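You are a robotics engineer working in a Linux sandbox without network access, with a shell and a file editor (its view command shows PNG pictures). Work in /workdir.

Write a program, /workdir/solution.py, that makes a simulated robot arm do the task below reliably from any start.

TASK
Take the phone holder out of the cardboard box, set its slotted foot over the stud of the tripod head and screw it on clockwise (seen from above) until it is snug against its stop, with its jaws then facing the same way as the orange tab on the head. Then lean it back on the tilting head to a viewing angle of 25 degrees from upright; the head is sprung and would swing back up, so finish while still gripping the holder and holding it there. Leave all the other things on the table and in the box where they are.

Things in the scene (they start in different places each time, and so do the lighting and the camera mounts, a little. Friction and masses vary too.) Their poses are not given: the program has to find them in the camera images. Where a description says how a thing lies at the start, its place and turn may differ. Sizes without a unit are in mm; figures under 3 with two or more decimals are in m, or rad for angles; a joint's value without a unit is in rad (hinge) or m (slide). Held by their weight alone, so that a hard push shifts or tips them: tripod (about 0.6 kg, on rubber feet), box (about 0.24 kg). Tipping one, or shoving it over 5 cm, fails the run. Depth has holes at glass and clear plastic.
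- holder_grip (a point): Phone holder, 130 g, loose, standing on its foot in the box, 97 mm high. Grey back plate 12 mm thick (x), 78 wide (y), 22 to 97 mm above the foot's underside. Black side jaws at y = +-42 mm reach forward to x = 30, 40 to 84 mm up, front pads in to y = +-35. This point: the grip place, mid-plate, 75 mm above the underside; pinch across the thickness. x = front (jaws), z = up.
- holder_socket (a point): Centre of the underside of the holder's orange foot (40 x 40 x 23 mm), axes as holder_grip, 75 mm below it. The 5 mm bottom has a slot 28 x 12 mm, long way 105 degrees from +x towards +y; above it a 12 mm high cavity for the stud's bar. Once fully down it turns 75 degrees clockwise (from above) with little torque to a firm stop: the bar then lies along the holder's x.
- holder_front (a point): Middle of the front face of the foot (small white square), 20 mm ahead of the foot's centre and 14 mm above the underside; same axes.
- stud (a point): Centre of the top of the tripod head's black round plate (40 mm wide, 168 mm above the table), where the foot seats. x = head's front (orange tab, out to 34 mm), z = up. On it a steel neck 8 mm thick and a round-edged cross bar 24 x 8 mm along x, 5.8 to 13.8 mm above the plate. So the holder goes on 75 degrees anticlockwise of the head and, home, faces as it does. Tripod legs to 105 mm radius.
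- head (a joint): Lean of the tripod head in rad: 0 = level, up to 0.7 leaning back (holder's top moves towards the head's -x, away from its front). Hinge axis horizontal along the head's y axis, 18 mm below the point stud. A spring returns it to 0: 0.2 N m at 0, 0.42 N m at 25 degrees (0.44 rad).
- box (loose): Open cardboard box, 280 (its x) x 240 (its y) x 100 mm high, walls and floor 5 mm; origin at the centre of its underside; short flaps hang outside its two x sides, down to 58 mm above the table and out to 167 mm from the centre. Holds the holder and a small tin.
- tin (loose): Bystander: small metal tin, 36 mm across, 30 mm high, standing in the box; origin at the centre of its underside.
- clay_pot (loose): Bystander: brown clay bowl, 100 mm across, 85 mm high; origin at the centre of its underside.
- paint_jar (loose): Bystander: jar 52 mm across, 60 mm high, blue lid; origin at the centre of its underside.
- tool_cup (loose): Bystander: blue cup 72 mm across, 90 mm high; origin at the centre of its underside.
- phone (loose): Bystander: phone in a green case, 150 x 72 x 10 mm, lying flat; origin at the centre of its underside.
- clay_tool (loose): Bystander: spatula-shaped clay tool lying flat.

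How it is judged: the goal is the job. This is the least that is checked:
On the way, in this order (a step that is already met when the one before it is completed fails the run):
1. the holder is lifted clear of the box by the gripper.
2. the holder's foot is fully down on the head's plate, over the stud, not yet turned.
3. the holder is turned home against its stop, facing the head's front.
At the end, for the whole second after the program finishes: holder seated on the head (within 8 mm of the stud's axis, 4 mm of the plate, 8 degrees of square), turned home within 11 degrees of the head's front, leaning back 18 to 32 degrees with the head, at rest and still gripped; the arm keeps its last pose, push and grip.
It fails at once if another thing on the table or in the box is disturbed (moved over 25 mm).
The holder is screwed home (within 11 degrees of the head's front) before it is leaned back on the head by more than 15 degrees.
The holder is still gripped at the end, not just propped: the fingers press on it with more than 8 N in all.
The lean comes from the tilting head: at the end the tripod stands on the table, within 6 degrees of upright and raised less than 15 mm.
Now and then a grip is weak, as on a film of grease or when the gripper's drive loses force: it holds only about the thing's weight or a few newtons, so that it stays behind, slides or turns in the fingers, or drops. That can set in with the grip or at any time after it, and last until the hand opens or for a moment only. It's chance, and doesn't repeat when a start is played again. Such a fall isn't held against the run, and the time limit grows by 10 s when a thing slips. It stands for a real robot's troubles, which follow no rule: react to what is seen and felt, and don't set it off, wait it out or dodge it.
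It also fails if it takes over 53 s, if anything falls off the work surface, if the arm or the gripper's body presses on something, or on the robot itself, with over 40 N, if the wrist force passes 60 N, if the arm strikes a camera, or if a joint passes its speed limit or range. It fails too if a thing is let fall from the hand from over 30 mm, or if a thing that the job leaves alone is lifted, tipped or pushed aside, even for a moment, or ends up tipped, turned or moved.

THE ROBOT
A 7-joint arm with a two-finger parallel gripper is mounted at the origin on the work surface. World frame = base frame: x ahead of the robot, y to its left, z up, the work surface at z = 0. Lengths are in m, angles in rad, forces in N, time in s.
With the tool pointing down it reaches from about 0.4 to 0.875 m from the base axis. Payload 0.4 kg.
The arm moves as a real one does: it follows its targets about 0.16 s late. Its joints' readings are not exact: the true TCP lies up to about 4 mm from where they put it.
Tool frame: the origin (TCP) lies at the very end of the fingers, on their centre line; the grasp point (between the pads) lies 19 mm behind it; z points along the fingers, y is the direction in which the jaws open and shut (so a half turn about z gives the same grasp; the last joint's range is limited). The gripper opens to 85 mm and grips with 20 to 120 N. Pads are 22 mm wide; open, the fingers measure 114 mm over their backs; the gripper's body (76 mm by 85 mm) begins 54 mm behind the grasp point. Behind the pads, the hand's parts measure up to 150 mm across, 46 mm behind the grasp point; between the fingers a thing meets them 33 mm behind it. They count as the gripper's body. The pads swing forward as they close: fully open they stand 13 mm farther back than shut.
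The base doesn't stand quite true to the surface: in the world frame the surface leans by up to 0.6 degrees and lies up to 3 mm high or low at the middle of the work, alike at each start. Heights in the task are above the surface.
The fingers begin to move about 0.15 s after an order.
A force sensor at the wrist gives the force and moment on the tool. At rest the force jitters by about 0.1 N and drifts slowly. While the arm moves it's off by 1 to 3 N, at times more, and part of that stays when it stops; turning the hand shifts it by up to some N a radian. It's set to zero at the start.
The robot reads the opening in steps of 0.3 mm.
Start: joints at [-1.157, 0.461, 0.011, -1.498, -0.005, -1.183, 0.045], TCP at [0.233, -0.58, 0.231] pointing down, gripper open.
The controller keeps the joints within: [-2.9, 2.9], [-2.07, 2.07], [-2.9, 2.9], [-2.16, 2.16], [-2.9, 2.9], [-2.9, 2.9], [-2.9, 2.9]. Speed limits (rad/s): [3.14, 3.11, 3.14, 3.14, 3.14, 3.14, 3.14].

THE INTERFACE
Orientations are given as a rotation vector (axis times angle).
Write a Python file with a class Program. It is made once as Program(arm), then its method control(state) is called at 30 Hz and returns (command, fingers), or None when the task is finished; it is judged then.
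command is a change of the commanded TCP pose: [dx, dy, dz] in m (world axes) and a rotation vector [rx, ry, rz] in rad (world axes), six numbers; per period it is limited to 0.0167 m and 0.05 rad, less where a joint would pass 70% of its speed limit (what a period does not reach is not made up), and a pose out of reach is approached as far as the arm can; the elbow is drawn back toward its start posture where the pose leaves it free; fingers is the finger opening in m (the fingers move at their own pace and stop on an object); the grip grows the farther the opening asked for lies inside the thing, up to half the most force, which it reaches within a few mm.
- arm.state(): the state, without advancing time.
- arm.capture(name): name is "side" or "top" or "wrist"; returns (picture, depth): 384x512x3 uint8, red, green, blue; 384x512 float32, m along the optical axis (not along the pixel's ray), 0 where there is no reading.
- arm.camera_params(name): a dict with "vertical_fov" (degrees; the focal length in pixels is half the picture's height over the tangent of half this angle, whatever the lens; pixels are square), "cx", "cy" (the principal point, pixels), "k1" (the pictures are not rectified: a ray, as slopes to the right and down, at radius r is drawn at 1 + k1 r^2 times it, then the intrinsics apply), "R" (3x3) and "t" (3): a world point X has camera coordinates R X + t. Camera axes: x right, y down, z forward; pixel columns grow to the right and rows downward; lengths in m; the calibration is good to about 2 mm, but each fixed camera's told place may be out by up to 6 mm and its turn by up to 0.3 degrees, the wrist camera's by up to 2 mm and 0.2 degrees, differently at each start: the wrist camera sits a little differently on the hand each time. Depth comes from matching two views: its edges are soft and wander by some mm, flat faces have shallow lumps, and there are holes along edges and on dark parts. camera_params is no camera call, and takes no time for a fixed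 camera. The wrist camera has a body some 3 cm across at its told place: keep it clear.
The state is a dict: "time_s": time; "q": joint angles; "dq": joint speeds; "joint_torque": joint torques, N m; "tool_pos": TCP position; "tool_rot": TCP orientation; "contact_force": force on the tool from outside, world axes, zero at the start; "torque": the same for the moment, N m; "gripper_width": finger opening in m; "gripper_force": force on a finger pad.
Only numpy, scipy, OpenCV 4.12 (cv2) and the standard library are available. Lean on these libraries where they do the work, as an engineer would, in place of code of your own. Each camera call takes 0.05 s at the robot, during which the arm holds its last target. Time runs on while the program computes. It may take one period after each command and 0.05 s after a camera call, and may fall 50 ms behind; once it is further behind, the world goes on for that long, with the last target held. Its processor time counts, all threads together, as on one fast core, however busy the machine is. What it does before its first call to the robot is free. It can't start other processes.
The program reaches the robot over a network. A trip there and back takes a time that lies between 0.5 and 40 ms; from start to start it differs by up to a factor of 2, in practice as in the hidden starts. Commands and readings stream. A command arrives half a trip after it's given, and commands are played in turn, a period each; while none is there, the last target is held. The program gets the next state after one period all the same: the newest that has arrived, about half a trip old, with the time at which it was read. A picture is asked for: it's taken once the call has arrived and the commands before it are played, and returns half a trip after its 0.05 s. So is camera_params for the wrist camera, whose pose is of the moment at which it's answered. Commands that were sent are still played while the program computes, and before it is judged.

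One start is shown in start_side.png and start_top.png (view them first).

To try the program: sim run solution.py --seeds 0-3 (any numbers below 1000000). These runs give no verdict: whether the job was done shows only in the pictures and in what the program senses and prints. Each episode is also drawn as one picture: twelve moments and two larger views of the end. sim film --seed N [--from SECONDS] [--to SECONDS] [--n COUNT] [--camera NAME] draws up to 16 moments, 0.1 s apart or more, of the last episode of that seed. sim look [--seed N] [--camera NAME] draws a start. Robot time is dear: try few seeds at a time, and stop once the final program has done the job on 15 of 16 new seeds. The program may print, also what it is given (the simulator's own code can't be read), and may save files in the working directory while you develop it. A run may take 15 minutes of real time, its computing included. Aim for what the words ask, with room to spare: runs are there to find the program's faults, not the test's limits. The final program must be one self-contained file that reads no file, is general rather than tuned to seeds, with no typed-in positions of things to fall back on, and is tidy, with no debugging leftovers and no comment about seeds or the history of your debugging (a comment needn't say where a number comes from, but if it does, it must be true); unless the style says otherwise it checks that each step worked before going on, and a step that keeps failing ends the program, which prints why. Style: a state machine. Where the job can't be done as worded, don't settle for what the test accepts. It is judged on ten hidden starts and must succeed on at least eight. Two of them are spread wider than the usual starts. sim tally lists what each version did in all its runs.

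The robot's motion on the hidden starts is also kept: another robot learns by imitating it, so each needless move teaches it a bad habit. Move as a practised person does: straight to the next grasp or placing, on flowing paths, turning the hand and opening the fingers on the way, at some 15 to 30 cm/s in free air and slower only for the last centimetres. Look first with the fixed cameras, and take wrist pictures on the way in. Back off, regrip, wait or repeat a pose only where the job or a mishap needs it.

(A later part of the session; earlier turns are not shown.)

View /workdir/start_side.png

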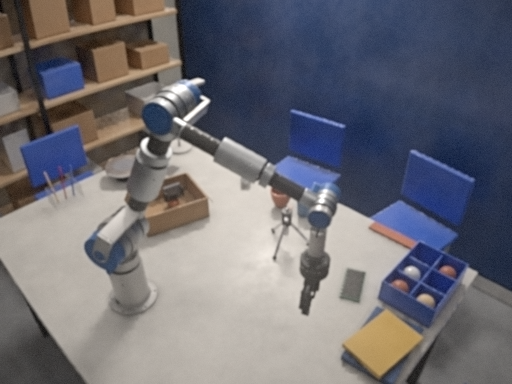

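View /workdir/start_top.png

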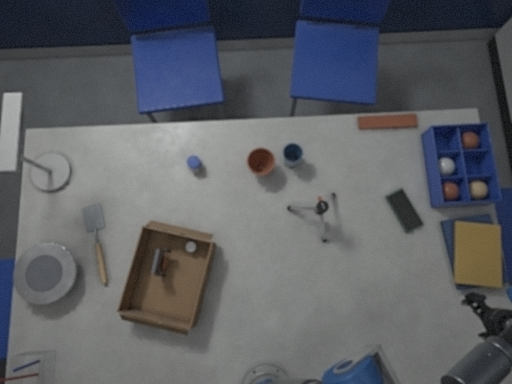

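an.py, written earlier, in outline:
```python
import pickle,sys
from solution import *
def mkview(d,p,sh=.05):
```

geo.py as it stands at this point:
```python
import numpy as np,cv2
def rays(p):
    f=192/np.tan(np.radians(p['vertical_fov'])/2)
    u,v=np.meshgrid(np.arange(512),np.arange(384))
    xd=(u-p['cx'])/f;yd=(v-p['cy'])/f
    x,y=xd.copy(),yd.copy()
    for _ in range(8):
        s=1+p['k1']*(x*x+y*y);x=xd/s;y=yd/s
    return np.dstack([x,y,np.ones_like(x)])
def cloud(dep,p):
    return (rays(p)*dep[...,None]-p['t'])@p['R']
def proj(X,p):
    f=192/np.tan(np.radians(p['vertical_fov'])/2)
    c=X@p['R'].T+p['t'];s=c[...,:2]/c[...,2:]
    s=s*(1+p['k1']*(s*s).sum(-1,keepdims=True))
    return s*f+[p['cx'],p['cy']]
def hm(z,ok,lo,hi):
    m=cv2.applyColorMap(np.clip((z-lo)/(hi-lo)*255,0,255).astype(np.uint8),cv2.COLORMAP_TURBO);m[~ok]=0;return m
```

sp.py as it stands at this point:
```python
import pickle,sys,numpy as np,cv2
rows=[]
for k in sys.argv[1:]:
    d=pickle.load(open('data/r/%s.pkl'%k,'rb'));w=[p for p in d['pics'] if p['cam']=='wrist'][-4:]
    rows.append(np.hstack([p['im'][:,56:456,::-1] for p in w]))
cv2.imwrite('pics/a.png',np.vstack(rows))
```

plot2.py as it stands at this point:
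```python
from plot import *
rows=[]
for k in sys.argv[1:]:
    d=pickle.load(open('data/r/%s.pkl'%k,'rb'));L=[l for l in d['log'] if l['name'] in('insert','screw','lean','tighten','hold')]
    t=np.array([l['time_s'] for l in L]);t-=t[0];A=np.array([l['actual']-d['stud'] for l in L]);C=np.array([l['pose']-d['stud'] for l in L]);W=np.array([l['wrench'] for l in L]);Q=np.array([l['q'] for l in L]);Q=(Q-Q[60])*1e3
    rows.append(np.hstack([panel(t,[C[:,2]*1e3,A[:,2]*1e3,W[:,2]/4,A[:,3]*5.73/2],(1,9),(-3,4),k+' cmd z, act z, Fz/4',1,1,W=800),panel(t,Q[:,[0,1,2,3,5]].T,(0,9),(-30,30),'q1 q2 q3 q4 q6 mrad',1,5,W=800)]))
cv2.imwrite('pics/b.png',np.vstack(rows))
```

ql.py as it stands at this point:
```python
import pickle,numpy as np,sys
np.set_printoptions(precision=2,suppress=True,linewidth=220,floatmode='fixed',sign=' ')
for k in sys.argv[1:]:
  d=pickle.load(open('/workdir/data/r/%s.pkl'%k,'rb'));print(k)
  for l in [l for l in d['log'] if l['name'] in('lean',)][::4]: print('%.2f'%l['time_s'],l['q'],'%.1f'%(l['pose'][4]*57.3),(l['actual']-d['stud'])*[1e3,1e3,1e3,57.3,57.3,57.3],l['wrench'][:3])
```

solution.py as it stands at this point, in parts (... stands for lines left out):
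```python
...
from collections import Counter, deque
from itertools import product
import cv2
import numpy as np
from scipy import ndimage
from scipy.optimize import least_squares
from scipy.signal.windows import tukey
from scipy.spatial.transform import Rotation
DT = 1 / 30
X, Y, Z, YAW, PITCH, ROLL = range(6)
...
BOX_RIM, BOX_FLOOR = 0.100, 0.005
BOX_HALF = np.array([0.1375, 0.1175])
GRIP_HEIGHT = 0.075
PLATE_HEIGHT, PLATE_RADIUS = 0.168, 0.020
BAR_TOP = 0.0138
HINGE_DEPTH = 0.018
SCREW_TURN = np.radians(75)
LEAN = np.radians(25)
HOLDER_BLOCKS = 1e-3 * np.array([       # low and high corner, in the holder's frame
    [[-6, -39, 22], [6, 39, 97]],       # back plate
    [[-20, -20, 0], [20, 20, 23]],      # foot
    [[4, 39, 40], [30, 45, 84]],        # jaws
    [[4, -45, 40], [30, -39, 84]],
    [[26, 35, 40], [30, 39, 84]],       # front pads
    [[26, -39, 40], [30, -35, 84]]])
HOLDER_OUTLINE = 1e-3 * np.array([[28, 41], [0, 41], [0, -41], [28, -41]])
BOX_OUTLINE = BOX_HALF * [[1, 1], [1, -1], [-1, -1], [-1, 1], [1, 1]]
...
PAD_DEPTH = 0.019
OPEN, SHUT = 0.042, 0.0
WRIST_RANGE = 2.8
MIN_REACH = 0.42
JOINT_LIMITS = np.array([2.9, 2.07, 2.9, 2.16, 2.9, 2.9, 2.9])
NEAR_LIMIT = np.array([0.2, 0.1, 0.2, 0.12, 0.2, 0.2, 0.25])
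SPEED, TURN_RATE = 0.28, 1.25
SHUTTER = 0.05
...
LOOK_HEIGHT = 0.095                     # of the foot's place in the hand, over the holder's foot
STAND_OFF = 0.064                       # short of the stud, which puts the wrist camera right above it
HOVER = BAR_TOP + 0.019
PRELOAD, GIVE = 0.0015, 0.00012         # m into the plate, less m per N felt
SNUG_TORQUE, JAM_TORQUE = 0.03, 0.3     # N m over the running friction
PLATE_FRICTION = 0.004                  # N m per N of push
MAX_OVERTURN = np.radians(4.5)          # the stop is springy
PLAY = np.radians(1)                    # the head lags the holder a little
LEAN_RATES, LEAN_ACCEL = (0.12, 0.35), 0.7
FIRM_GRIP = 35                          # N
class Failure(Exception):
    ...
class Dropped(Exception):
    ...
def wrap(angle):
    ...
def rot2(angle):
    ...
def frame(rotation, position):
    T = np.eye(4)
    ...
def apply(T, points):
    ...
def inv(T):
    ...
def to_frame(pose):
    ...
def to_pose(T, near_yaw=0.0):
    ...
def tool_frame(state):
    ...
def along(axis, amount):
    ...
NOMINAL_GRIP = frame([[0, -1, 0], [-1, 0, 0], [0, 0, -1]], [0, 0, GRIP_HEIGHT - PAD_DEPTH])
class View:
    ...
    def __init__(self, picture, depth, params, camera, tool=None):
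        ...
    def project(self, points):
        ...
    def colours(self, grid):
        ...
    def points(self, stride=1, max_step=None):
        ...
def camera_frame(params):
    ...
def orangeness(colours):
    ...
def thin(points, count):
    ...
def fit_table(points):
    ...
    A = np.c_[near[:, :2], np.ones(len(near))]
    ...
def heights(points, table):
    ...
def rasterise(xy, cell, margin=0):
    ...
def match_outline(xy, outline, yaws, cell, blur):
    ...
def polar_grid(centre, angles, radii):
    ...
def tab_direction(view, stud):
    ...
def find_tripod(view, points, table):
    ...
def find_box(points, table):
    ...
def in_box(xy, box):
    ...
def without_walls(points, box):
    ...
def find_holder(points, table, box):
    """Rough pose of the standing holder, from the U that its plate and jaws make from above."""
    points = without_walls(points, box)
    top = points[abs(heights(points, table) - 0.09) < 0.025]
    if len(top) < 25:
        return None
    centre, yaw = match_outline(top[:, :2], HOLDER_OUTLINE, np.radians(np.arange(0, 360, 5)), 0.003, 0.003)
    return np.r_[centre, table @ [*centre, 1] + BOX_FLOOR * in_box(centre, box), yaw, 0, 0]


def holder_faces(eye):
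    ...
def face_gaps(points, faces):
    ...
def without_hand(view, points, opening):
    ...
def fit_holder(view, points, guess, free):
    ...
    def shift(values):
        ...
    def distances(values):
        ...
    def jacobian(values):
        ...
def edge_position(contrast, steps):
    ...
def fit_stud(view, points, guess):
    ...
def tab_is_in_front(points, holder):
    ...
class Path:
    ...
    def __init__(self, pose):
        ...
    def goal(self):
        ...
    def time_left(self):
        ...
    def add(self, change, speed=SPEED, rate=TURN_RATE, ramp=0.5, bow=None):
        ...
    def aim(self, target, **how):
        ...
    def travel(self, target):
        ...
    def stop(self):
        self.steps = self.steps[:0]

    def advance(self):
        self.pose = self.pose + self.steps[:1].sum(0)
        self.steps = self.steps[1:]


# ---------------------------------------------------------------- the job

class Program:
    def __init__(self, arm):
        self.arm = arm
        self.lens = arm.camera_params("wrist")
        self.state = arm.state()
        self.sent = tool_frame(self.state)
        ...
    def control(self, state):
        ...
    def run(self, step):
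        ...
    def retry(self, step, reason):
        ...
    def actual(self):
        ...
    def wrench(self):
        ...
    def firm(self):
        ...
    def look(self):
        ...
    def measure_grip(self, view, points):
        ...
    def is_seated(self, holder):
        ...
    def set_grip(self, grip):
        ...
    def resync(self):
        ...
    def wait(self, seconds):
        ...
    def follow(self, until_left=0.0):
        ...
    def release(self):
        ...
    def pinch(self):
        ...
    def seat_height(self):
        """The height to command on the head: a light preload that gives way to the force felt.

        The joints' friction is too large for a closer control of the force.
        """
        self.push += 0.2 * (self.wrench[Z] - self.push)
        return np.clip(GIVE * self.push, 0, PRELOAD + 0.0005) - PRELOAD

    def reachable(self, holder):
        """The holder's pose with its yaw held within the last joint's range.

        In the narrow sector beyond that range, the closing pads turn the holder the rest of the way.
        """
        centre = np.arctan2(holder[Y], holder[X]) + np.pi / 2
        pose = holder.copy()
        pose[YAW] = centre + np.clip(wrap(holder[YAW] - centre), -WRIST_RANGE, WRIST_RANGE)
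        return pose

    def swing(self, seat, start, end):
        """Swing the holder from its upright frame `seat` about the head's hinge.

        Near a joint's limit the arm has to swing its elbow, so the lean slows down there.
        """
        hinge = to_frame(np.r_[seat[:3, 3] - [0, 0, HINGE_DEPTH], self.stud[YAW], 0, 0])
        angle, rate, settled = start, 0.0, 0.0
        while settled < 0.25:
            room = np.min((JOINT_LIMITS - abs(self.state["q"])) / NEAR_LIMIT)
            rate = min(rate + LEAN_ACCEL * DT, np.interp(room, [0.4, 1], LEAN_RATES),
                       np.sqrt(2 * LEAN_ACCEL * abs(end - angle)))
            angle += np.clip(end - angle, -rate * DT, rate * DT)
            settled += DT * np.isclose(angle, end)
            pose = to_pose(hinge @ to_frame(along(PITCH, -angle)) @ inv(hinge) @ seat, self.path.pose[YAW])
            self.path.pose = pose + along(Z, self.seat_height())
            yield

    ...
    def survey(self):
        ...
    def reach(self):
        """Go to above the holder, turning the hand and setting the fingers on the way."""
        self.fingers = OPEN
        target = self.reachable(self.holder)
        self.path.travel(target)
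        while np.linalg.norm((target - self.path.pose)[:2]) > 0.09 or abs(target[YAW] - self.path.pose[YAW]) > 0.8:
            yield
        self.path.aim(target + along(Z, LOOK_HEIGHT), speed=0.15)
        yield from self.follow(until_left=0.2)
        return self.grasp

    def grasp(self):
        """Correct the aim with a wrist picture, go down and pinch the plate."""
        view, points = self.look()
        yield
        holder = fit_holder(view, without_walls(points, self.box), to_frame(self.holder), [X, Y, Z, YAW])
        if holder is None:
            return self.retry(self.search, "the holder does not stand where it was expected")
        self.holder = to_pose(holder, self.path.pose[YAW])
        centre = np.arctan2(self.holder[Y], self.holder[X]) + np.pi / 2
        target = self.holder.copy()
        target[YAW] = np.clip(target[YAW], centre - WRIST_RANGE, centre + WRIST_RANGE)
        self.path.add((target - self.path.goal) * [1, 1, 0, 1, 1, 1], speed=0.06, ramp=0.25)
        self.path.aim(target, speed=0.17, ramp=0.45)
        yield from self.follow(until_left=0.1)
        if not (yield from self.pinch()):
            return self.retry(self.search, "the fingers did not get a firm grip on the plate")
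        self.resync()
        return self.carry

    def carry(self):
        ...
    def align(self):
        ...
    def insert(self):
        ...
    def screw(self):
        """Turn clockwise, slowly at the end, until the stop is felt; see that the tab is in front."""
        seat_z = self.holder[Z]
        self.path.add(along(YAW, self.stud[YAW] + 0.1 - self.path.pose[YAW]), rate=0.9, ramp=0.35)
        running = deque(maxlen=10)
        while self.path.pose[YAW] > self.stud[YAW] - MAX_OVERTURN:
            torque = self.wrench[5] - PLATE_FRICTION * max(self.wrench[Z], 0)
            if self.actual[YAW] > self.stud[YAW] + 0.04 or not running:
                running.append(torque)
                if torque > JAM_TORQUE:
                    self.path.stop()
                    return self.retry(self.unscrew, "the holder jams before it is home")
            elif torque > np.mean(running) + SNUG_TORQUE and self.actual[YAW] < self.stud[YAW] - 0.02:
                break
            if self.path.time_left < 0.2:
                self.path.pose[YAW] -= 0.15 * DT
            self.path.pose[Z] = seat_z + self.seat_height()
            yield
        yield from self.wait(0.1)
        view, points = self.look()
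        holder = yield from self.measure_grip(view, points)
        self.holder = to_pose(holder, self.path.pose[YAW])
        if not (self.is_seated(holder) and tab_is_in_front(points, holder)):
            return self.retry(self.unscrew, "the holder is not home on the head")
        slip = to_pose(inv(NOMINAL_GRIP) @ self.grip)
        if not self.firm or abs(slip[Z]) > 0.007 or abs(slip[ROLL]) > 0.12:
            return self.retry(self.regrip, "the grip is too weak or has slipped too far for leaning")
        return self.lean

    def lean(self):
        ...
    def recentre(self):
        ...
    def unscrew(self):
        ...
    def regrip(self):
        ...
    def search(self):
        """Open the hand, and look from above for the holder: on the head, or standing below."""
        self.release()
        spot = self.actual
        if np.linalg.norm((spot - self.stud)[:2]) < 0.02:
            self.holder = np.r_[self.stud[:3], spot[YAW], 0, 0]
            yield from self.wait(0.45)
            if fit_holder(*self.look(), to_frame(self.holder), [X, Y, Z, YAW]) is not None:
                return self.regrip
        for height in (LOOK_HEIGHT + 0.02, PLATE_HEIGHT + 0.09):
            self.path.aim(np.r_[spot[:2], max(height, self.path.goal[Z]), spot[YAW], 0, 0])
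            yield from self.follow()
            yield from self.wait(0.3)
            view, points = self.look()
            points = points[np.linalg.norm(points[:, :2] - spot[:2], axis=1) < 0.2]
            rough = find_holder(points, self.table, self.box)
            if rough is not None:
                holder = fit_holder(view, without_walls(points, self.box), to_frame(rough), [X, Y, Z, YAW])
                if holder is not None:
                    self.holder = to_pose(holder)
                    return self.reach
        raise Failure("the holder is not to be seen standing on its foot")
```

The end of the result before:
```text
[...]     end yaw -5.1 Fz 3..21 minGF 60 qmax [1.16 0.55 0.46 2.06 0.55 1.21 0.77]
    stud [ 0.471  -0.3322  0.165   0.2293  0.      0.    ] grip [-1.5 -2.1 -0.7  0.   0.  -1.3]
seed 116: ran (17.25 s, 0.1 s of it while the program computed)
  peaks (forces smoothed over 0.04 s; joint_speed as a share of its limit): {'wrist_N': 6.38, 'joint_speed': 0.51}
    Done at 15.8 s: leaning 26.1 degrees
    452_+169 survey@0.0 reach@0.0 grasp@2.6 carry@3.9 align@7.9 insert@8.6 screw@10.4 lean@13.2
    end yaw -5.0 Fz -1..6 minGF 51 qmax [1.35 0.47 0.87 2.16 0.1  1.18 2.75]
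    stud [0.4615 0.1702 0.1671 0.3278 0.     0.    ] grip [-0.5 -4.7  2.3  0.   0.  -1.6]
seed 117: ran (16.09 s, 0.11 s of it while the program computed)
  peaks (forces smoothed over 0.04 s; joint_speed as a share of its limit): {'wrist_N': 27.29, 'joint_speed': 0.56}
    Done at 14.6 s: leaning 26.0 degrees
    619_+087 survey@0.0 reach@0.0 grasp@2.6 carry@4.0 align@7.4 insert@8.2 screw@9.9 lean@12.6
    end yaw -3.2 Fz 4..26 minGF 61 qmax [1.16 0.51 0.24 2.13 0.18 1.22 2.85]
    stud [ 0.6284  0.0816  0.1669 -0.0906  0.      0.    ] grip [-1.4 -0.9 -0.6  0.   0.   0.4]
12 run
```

```bash
cd /workdir; cat > ends.py <<'E'
from an import *
import glob,os
F=sorted(glob.glob('data/r/*'),key=os.path.getmtime)[-int(sys.argv[1]):];T1=[]
for f in F:
    d=pickle.load(open(f,'rb'));w=[p for p in d['pics'] if p['cam']=='wrist'];p=w[-1];v=mkview(d,p);P=v.points(1,.012);H=v.tool@d['grip']
    L=apply(inv(H),P);m=(abs(L[:,0]-.029)<.005)&(abs(L[:,1])<.015)&(abs(L[:,2]+.003)<.008)
    al=[q for q in w if q['step']=='align'];
    if not al: continue
    v0=mkview(d,al[-1]);S0=to_frame(d['stud']);a=ortho(v0,S0,-.162,.135,260);b=ortho(v,S0,-.162,.135,260)
    print(f,'tab y %.1f z %.1f'%tuple(np.median(L[m][:,1:],axis=0)*1e3),'lean %.1f'%np.degrees(np.arccos(H[2,2])))
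    o=np.hstack([ortho(v,H,-.004,.045,260),np.dstack([a[...,1],b[...,1],b[...,1]])]);cv2.putText(o,f[7:15],(3,250),0,.5,(255,255,255));T1.append(o)
while len(T1)%3:T1.append(T1[0]*0)
cv2.imwrite('pics/a.png',np.vstack([np.hstack(T1[i:i+3]) for i in range(0,len(T1),3)]))
E
python3 ends.py 12; cat > t2.py <<'E'
from an import *
d=pickle.load(open('data/r/438_+191.pkl','rb'));P=d['pics']
for p in P[:4]: print(p['step'],None if p['holder'] is None else p['holder']*S)
print(d['box'])
t=P[0];v=View(t['im'],t['dep'],t['p'],camera_frame(t['p']));u=v.project(P[1]['holder'][None,:3]+[0,0,.08])[0].astype(int);sl=np.s_[u[1]-32:u[1]+32,u[0]-32:u[0]+32]
import geo
z=geo.cloud(t['dep'],t['p'])[...,2]
cv2.imwrite('pics/b.png',np.hstack([cv2.resize(t['im'][sl][:,:,::-1],(384,384),interpolation=0),cv2.resize(geo.hm(z,t['dep']>0,0,.12)[sl],(384,384),interpolation=0),P[1]['im'][:,:,::-1]]))
E
python3 t2.py
```

View /workdir/pics/a.png

View /workdir/pics/b.png

```text
data/r/403_+222.pkl tab y 2.0 z -4.6 lean 26.1
data/r/422_-313.pkl tab y 2.7 z -2.6 lean 25.6
data/r/430_-151.pkl tab y 4.0 z -5.1 lean 26.0
data/r/438_+191.pkl tab y 1.7 z -5.2 lean 26.0
data/r/418_+258.pkl tab y 1.8 z -5.1 lean 26.0
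data/r/555_-254.pkl tab y 0.9 z -3.5 lean 25.8
data/r/560_+353.pkl tab y -0.3 z -5.3 lean 26.0
data/r/463_+203.pkl tab y 0.6 z -5.4 lean 25.9
data/r/451_-249.pkl tab y 2.7 z -3.5 lean 25.8
data/r/463_-326.pkl tab y 2.5 z -3.7 lean 25.8
data/r/619_+087.pkl tab y 1.5 z -3.2 lean 26.0
data/r/452_+169.pkl tab y 2.0 z -5.9 lean 26.1
survey None
grasp [ 374.34 -247.34    5.84  265.02    0.      0.  ]
search [ 374.34 -247.34    5.84  265.02    0.      0.  ]
grasp [ 369.71 -245.48    1.15   86.12    0.      0.  ]
(array([ 0.4 , -0.21]), np.float64(-0.10471975511965978))
```

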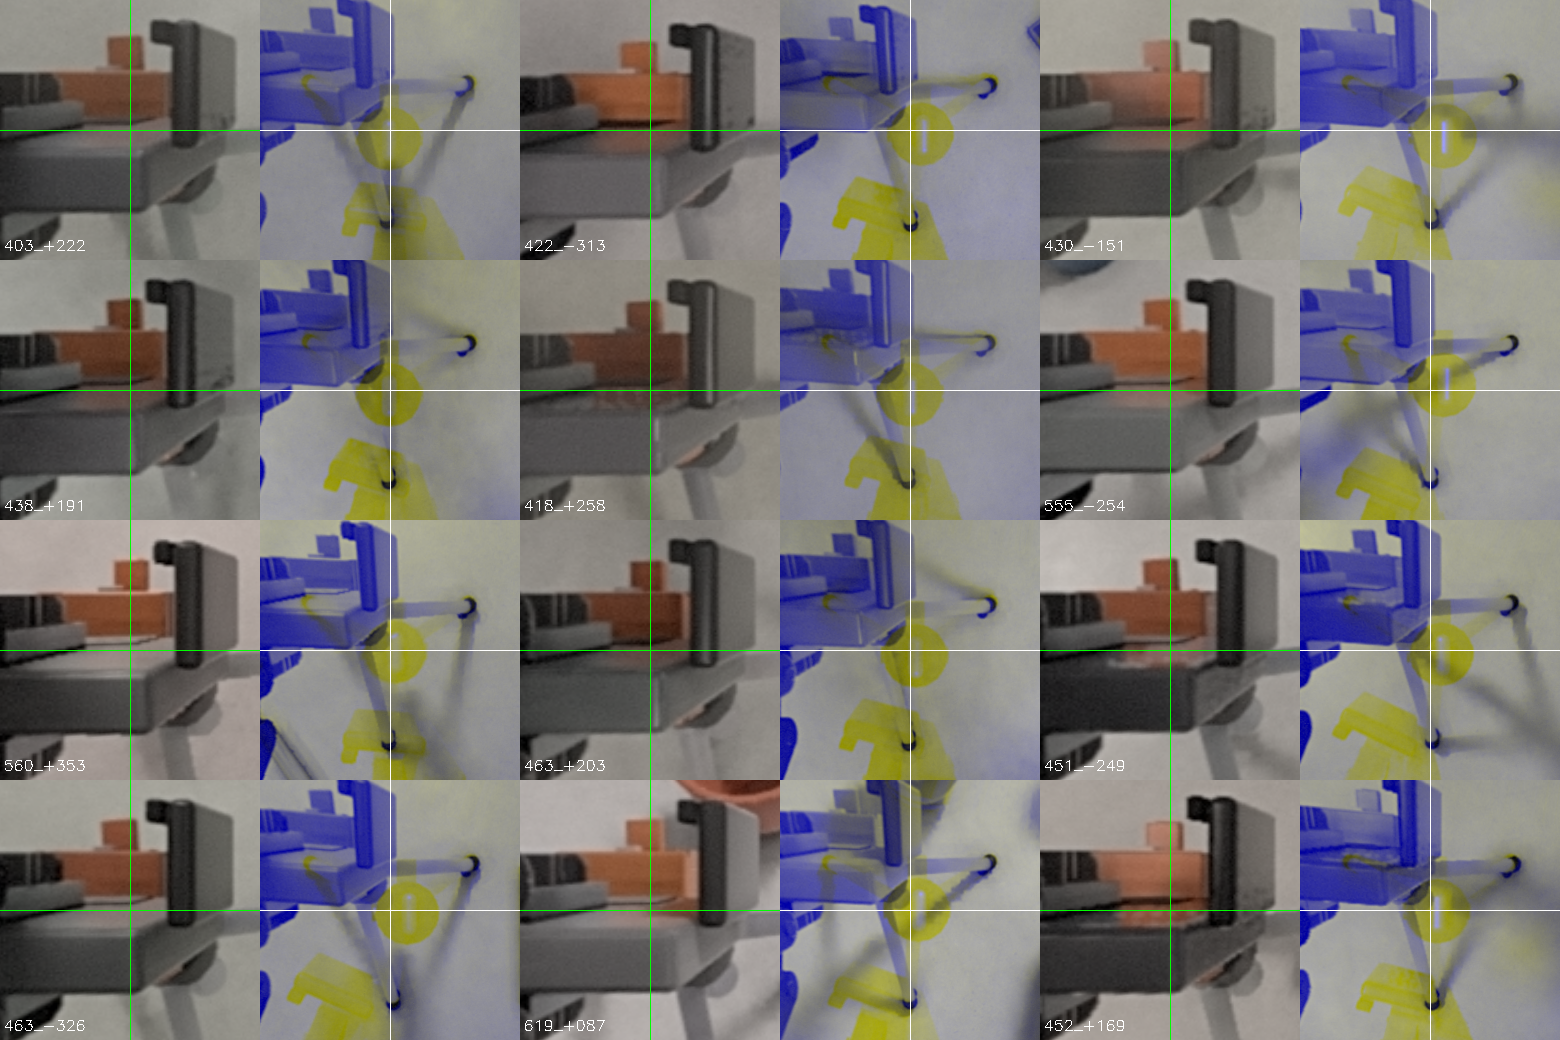

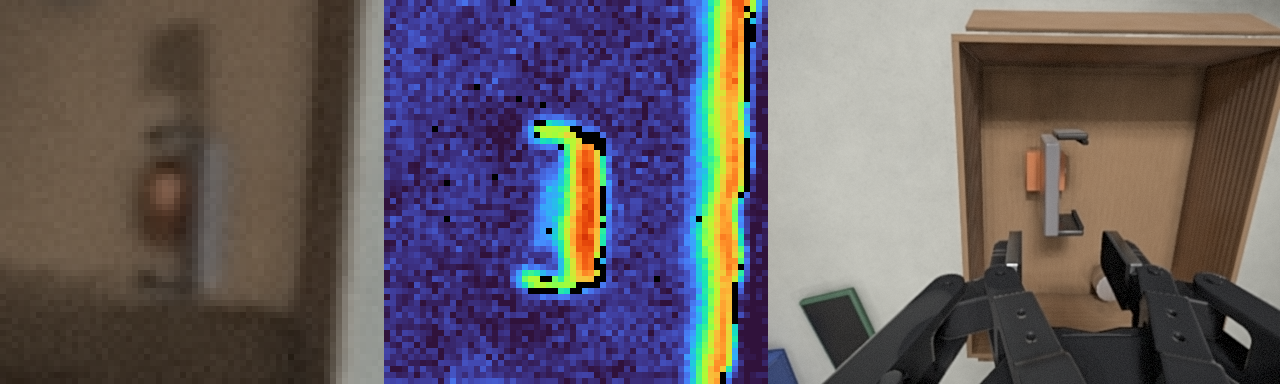

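```bash
cd /workdir; python3 - <<'E'
s=open('solution.py').read()
def rep(a,b):
    global s
    assert s.count(a)==1,(s.count(a),a); s=s.replace(a,b)
rep('''    top = points[abs(heights(points, table) - 0.09) < 0.025]
    if len(top) < 25:
        return None
    centre, yaw = match_outline(top[:, :2], HOLDER_OUTLINE, np.radians(np.arange(0, 360, 5)), 0.003, 0.003)
''','''    height = heights(points, table)
    top = points[(height > 0.06) & (height < 0.115)]
    if len(top) < 25:
        return None
    centre, yaw = match_outline(top[:, :2], HOLDER_OUTLINE, np.radians(np.arange(0, 360, 5)), 0.003, 0.003)
    # From afar the thin jaws read too low, so the side they are on is settled with lower points too.
    x, y = ((points[(height > 0.04) & (height < 0.095), :2] - centre) @ rot2(yaw)).T
    jaws = (abs(abs(x) - 0.022) < 0.011) & (abs(abs(y) - 0.041) < 0.009)
    if np.sign(x[jaws]).sum() < 0:
        yaw += np.pi
''')
i=s.index("    def reachable(");j=s.index("    def swing(")
s=s[:i]+s[j:]
rep('''# ---------------------------------------------------------------- the job
''','''def within_wrist_range(holder, near_yaw=None):
    """The holder's pose with its yaw held within the last joint's range.

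    In the narrow sector beyond that range, the closing pads turn the holder the rest of the way.
    """
    middle = np.arctan2(holder[Y], holder[X]) + np.pi / 2
    pose = to_pose(to_frame(holder), middle if near_yaw is None else near_yaw)
    pose[YAW] = np.clip(pose[YAW], middle - WRIST_RANGE, middle + WRIST_RANGE)
    return pose


# ---------------------------------------------------------------- the job
''')
rep("self.reachable(self.holder)","within_wrist_range(self.holder)")
rep('''        self.holder = to_pose(holder, self.path.pose[YAW])
        centre = np.arctan2(self.holder[Y], self.holder[X]) + np.pi / 2
        target = self.holder.copy()
        target[YAW] = np.clip(target[YAW], centre - WRIST_RANGE, centre + WRIST_RANGE)
''','''        self.holder = to_pose(holder)
        target = within_wrist_range(self.holder, self.path.pose[YAW])
''')
open('solution.py','w').write(s)
s+='''
import pickle
_B=Program
class Program(_B):
    def __init__(s,arm):
        p=arm.camera_params('top');s.im=arm.capture('top');s.p=p;super().__init__(arm)
    def reach(s):
        d=np.degrees
        f=lambda v:(round(float(np.hypot(v[0],v[1])),3),round(float(d(np.arctan2(v[1],v[0])))))
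        print('ST',f(s.stud),round(d(s.stud[3])),'H',f(s.holder),round(d(wrap(s.holder[3]-np.pi/2-np.arctan2(s.holder[1],s.holder[0])))),((s.holder[:2]-s.box[0])@rot2(s.box[1])).round(3))
        pickle.dump(dict(top=s.im,top_p=s.p),open('/workdir/data/top_%d_%d.pkl'%(s.stud[0]*1e4,s.stud[1]*1e4),'wb'))
        return None
        yield
'''
open('probe2.py','w').write(s)
E
sim run probe2.py --seeds 200-229 | grep -E "^seed .*ran|ST|Gave|Error|top cam" | paste - - | cut -c1-9,50-
cat > t3.py <<'E'
from an import *
import glob
items=[]
for f in sorted(glob.glob('data/r/*')):
    d=pickle.load(open(f,'rb'));t=d['pics'][0];items.append((f,t['im'],t['dep'],t['p'],[p for p in d['pics'] if p['step']=='align'][0]['holder'],d['stud']))
for f in sorted(glob.glob('data/top_*')+glob.glob('data/s?.pkl')):
    d=pickle.load(open(f,'rb'));items.append((f,*d['top'],d['top_p'],None,None))
tiles=[]
for f,im,dep,p,H,ST in items:
    view=View(im,dep,p,camera_frame(p));points=view.points();reach=np.linalg.norm(points[:,:2],axis=1);points=points[(reach>0.2)&(reach<0.95)&(points[:,X]>0.1)]
    tb=fit_table(points);st=find_tripod(view,points,tb);box=find_box(points,tb);pts=points[in_box(points[:,:2],box)];h=find_holder(pts,tb,box)
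    pts=without_walls(pts,box);hh=heights(pts,tb);x,y=((pts[(hh>.04)&(hh<.095),:2]-h[:2])@rot2(h[3])).T;j=(abs(abs(x)-.022)<.011)&(abs(abs(y)-.041)<.009)
    print(f[5:],(x[j]>0).sum(),(x[j]<0).sum(),'tab %.2f'%tab_direction(view,st[:3])[1],*(() if H is None else ((h-H)[:3]*1e3,np.degrees(wrap(h[3]-H[3])).round(),((st-ST)*S)[:4])))
    tiles.append(np.vstack([ortho(view,to_frame(h),.08,.07,130),ortho(view,to_frame(st),0,.05,130)]))
while len(tiles)%12:tiles.append(tiles[0]*0)
cv2.imwrite('pics/a.png',np.vstack([np.hstack(tiles[i:i+12]) for i in range(0,len(tiles),12)]))
E
python3 t3.py
```

View /workdir/pics/a.png

```text
seed 200:.578, -21) 81 [-0.03  -0.023]
seed 201:gram computed)	    ST (0.544, 26) 6 H (0.478, -31) -179 [-0.016 -0.029]
seed 202:ram computed)	    ST (0.478, 13) 10 H (0.469, -37) -118 [-0.022  0.046]
seed 203:gram computed)	    ST (0.598, 29) 0 H (0.647, -30) -40 [-0.02 -0.04]
seed 204:gram computed)	    ST (0.605, 29) -7 H (0.56, -31) -169 [-0.014  0.003]
seed 205:gram computed)	    ST (0.498, 35) -7 H (0.56, -14) 154 [0.07 0.  ]
seed 206:gram computed)	    ST (0.532, 16) -4 H (0.529, -34) -116 [-0.015  0.02 ]
seed 207:ram computed)	    ST (0.497, 39) 6 H (0.638, -33) 83 [ 0.008 -0.039]
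seed 208:gram computed)	    ST (0.669, 24) 6 H (0.496, -32) 167 [-0.016 -0.009]
seed 209:gram computed)	    ST (0.589, -13) -26 H (0.438, 33) -93 [ 0.012 -0.024]
seed 210:.595, 12) -147 [-0.031  0.003]
seed 211:ram computed)	    ST (0.516, 20) 0 H (0.622, -19) -56 [-0.004  0.037]
seed 212:gram computed)	    ST (0.6, -28) 0 H (0.581, 31) 169 [0.058 0.032]
seed 213:ram computed)	    ST (0.424, -16) -9 H (0.537, 15) -140 [-0.026  0.009]
seed 214:gram computed)	    ST (0.464, 26) 19 H (0.426, -25) 10 [-0.005  0.028]
seed 215:ram computed)	    ST (0.606, 26) 19 H (0.581, -25) 65 [0.037 0.005]
seed 216:gram computed)	    ST (0.491, 32) 7 H (0.561, -31) 61 [ 0.005 -0.006]
seed 217:ram computed)	    ST (0.598, 35) 12 H (0.59, -9) -66 [-0.029 -0.023]
seed 218:gram computed)	    ST (0.626, 25) 13 H (0.457, -31) 41 [-0.034 -0.006]
seed 219:gram computed)	    ST (0.55, -15) 10 H (0.517, 29) 146 [-0.008  0.058]
seed 220:gram computed)	    ST (0.633, -26) 4 H (0.477, 8) -108 [ 0.023 -0.027]
seed 221:gram computed)	    ST (0.564, 21) 12 H (0.632, -20) -45 [0.023 0.02 ]
seed 222:ram computed)	    ST (0.546, -20) 4 H (0.636, 26) -11 [0.027 0.025]
seed 223:gram computed)	    ST (0.433, -22) -10 H (0.428, 21) -126 [-0.067  0.01 ]
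seed 224:ram computed)	    ST (0.56, -16) -21 H (0.497, 40) 15 [0.012 0.011]
seed 225:gram computed)	    ST (0.54, 27) -6 H (0.616, -28) 18 [-0.026 -0.027]
seed 226:gram computed)	    ST (0.588, 26) 13 H (0.48, -26) 171 [0.009 0.043]
seed 227:gram computed)	    ST (0.564, -26) -11 H (0.544, 33) -163 [-0.048  0.023]
seed 228:gram computed)	    ST (0.602, 30) 1 H (0.656, -22) 172 [ 0.002 -0.029]
seed 229:gram computed)	    ST (0.664, 26) 0 H (0.655, -12) -128 [0.056 0.014]
r/403_+222.pkl 47 0 tab 0.07 [-2.08 -1.24  3.85] -5.0 [-2.39 -9.61  0.05  9.24]
r/418_+258.pkl 22 1 tab 0.09 [-5.94 -5.52 -2.46] -3.0 [-4.7  -8.84 -4.53 -0.7 ]
r/422_-313.pkl 38 0 tab 0.08 [-8.46 -8.34  1.34] 2.0 [-6.35 -3.3   2.85 -2.36]
r/430_-151.pkl 41 0 tab 0.07 [-1.8  -0.65 -4.95] 2.0 [-7.29  0.72 -6.66 -7.55]
r/438_+191.pkl 15 0 tab 0.08 [0.78 4.08 4.57] 5.0 [-4.99 -8.94  0.84 -2.06]
r/451_-249.pkl 30 5 tab 0.08 [-5.95 -9.86  3.13] -3.0 [-7.92 -1.77  2.53 -8.75]
r/452_+169.pkl 17 0 tab 0.07 [-7.56 10.3  -1.16] 1.0 [-8.9  -0.39 -2.45  2.85]
r/463_+203.pkl 36 0 tab 0.07 [ 3.73  7.74 -1.31] -1.0 [-0.82 -0.08 -2.23  1.71]
r/463_-326.pkl 43 0 tab 0.09 [-6.19 -5.29  0.31] -6.0 [-7.54  6.14  1.05 -8.66]
r/555_-254.pkl 31 0 tab 0.05 [-19.01   0.45  -6.15] -4.0 [-16.71   2.73  -6.58  -6.79]
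r/560_+353.pkl 26 0 tab 0.08 [-1.68  7.67  0.1 ] 1.0 [-7.65 -0.83 -0.2  11.44]
r/619_+087.pkl 32 0 tab 0.08 [-8.24  7.38  0.43] 6.0 [-9.15  6.06 -2.07 -2.63]
s0.pkl 41 0 tab 0.08
s1.pkl 26 1 tab 0.08
s2.pkl 30 0 tab 0.08
s3.pkl 24 0 tab 0.08
s4.pkl 38 1 tab 0.09
s5.pkl 40 0 tab 0.08
s6.pkl 36 0 tab 0.08
s7.pkl 38 0 tab 0.09
top_3855_3135.pkl 30 1 tab 0.09
top_4024_-1599.pkl 19 1 tab 0.08
top_4067_-1191.pkl 38 0 tab 0.06
top_4084_2852.pkl 28 0 tab 0.07
top_4162_2060.pkl 21 1 tab 0.07
top_4181_2580.pkl 28 3 tab 0.08
top_4222_3301.pkl 33 2 tab 0.09
top_4662_1041.pkl 31 0 tab 0.09
top_4801_2468.pkl 38 2 tab 0.07
top_4853_1760.pkl 47 0 tab 0.08
top_4878_2404.pkl 37 0 tab 0.09
top_4916_3396.pkl 33 0 tab 0.09
top_4962_-1390.pkl 35 0 tab 0.07
top_5063_-2484.pkl 33 1 tab 0.06
top_5103_1491.pkl 43 0 tab 0.07
top_5128_-1861.pkl 37 0 tab 0.07
top_5214_2932.pkl 38 0 tab 0.09
top_5221_2997.pkl 44 0 tab 0.07
top_5265_2015.pkl 42 0 tab 0.06
top_5296_2563.pkl 38 0 tab 0.06
top_5303_2902.pkl 49 0 tab 0.08
top_5305_-2807.pkl 35 3 tab 0.08
top_5318_-1415.pkl 16 2 tab 0.07
top_5385_-1524.pkl 42 0 tab 0.06
top_5427_2690.pkl 21 0 tab 0.07
top_5670_-2802.pkl 34 0 tab 0.06
top_5686_2611.pkl 9 3 tab 0.06
top_5739_-1334.pkl 47 0 tab 0.06
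top_5969_2916.pkl 21 0 tab 0.08
top_6101_2743.pkl 44 0 tab 0.08
```

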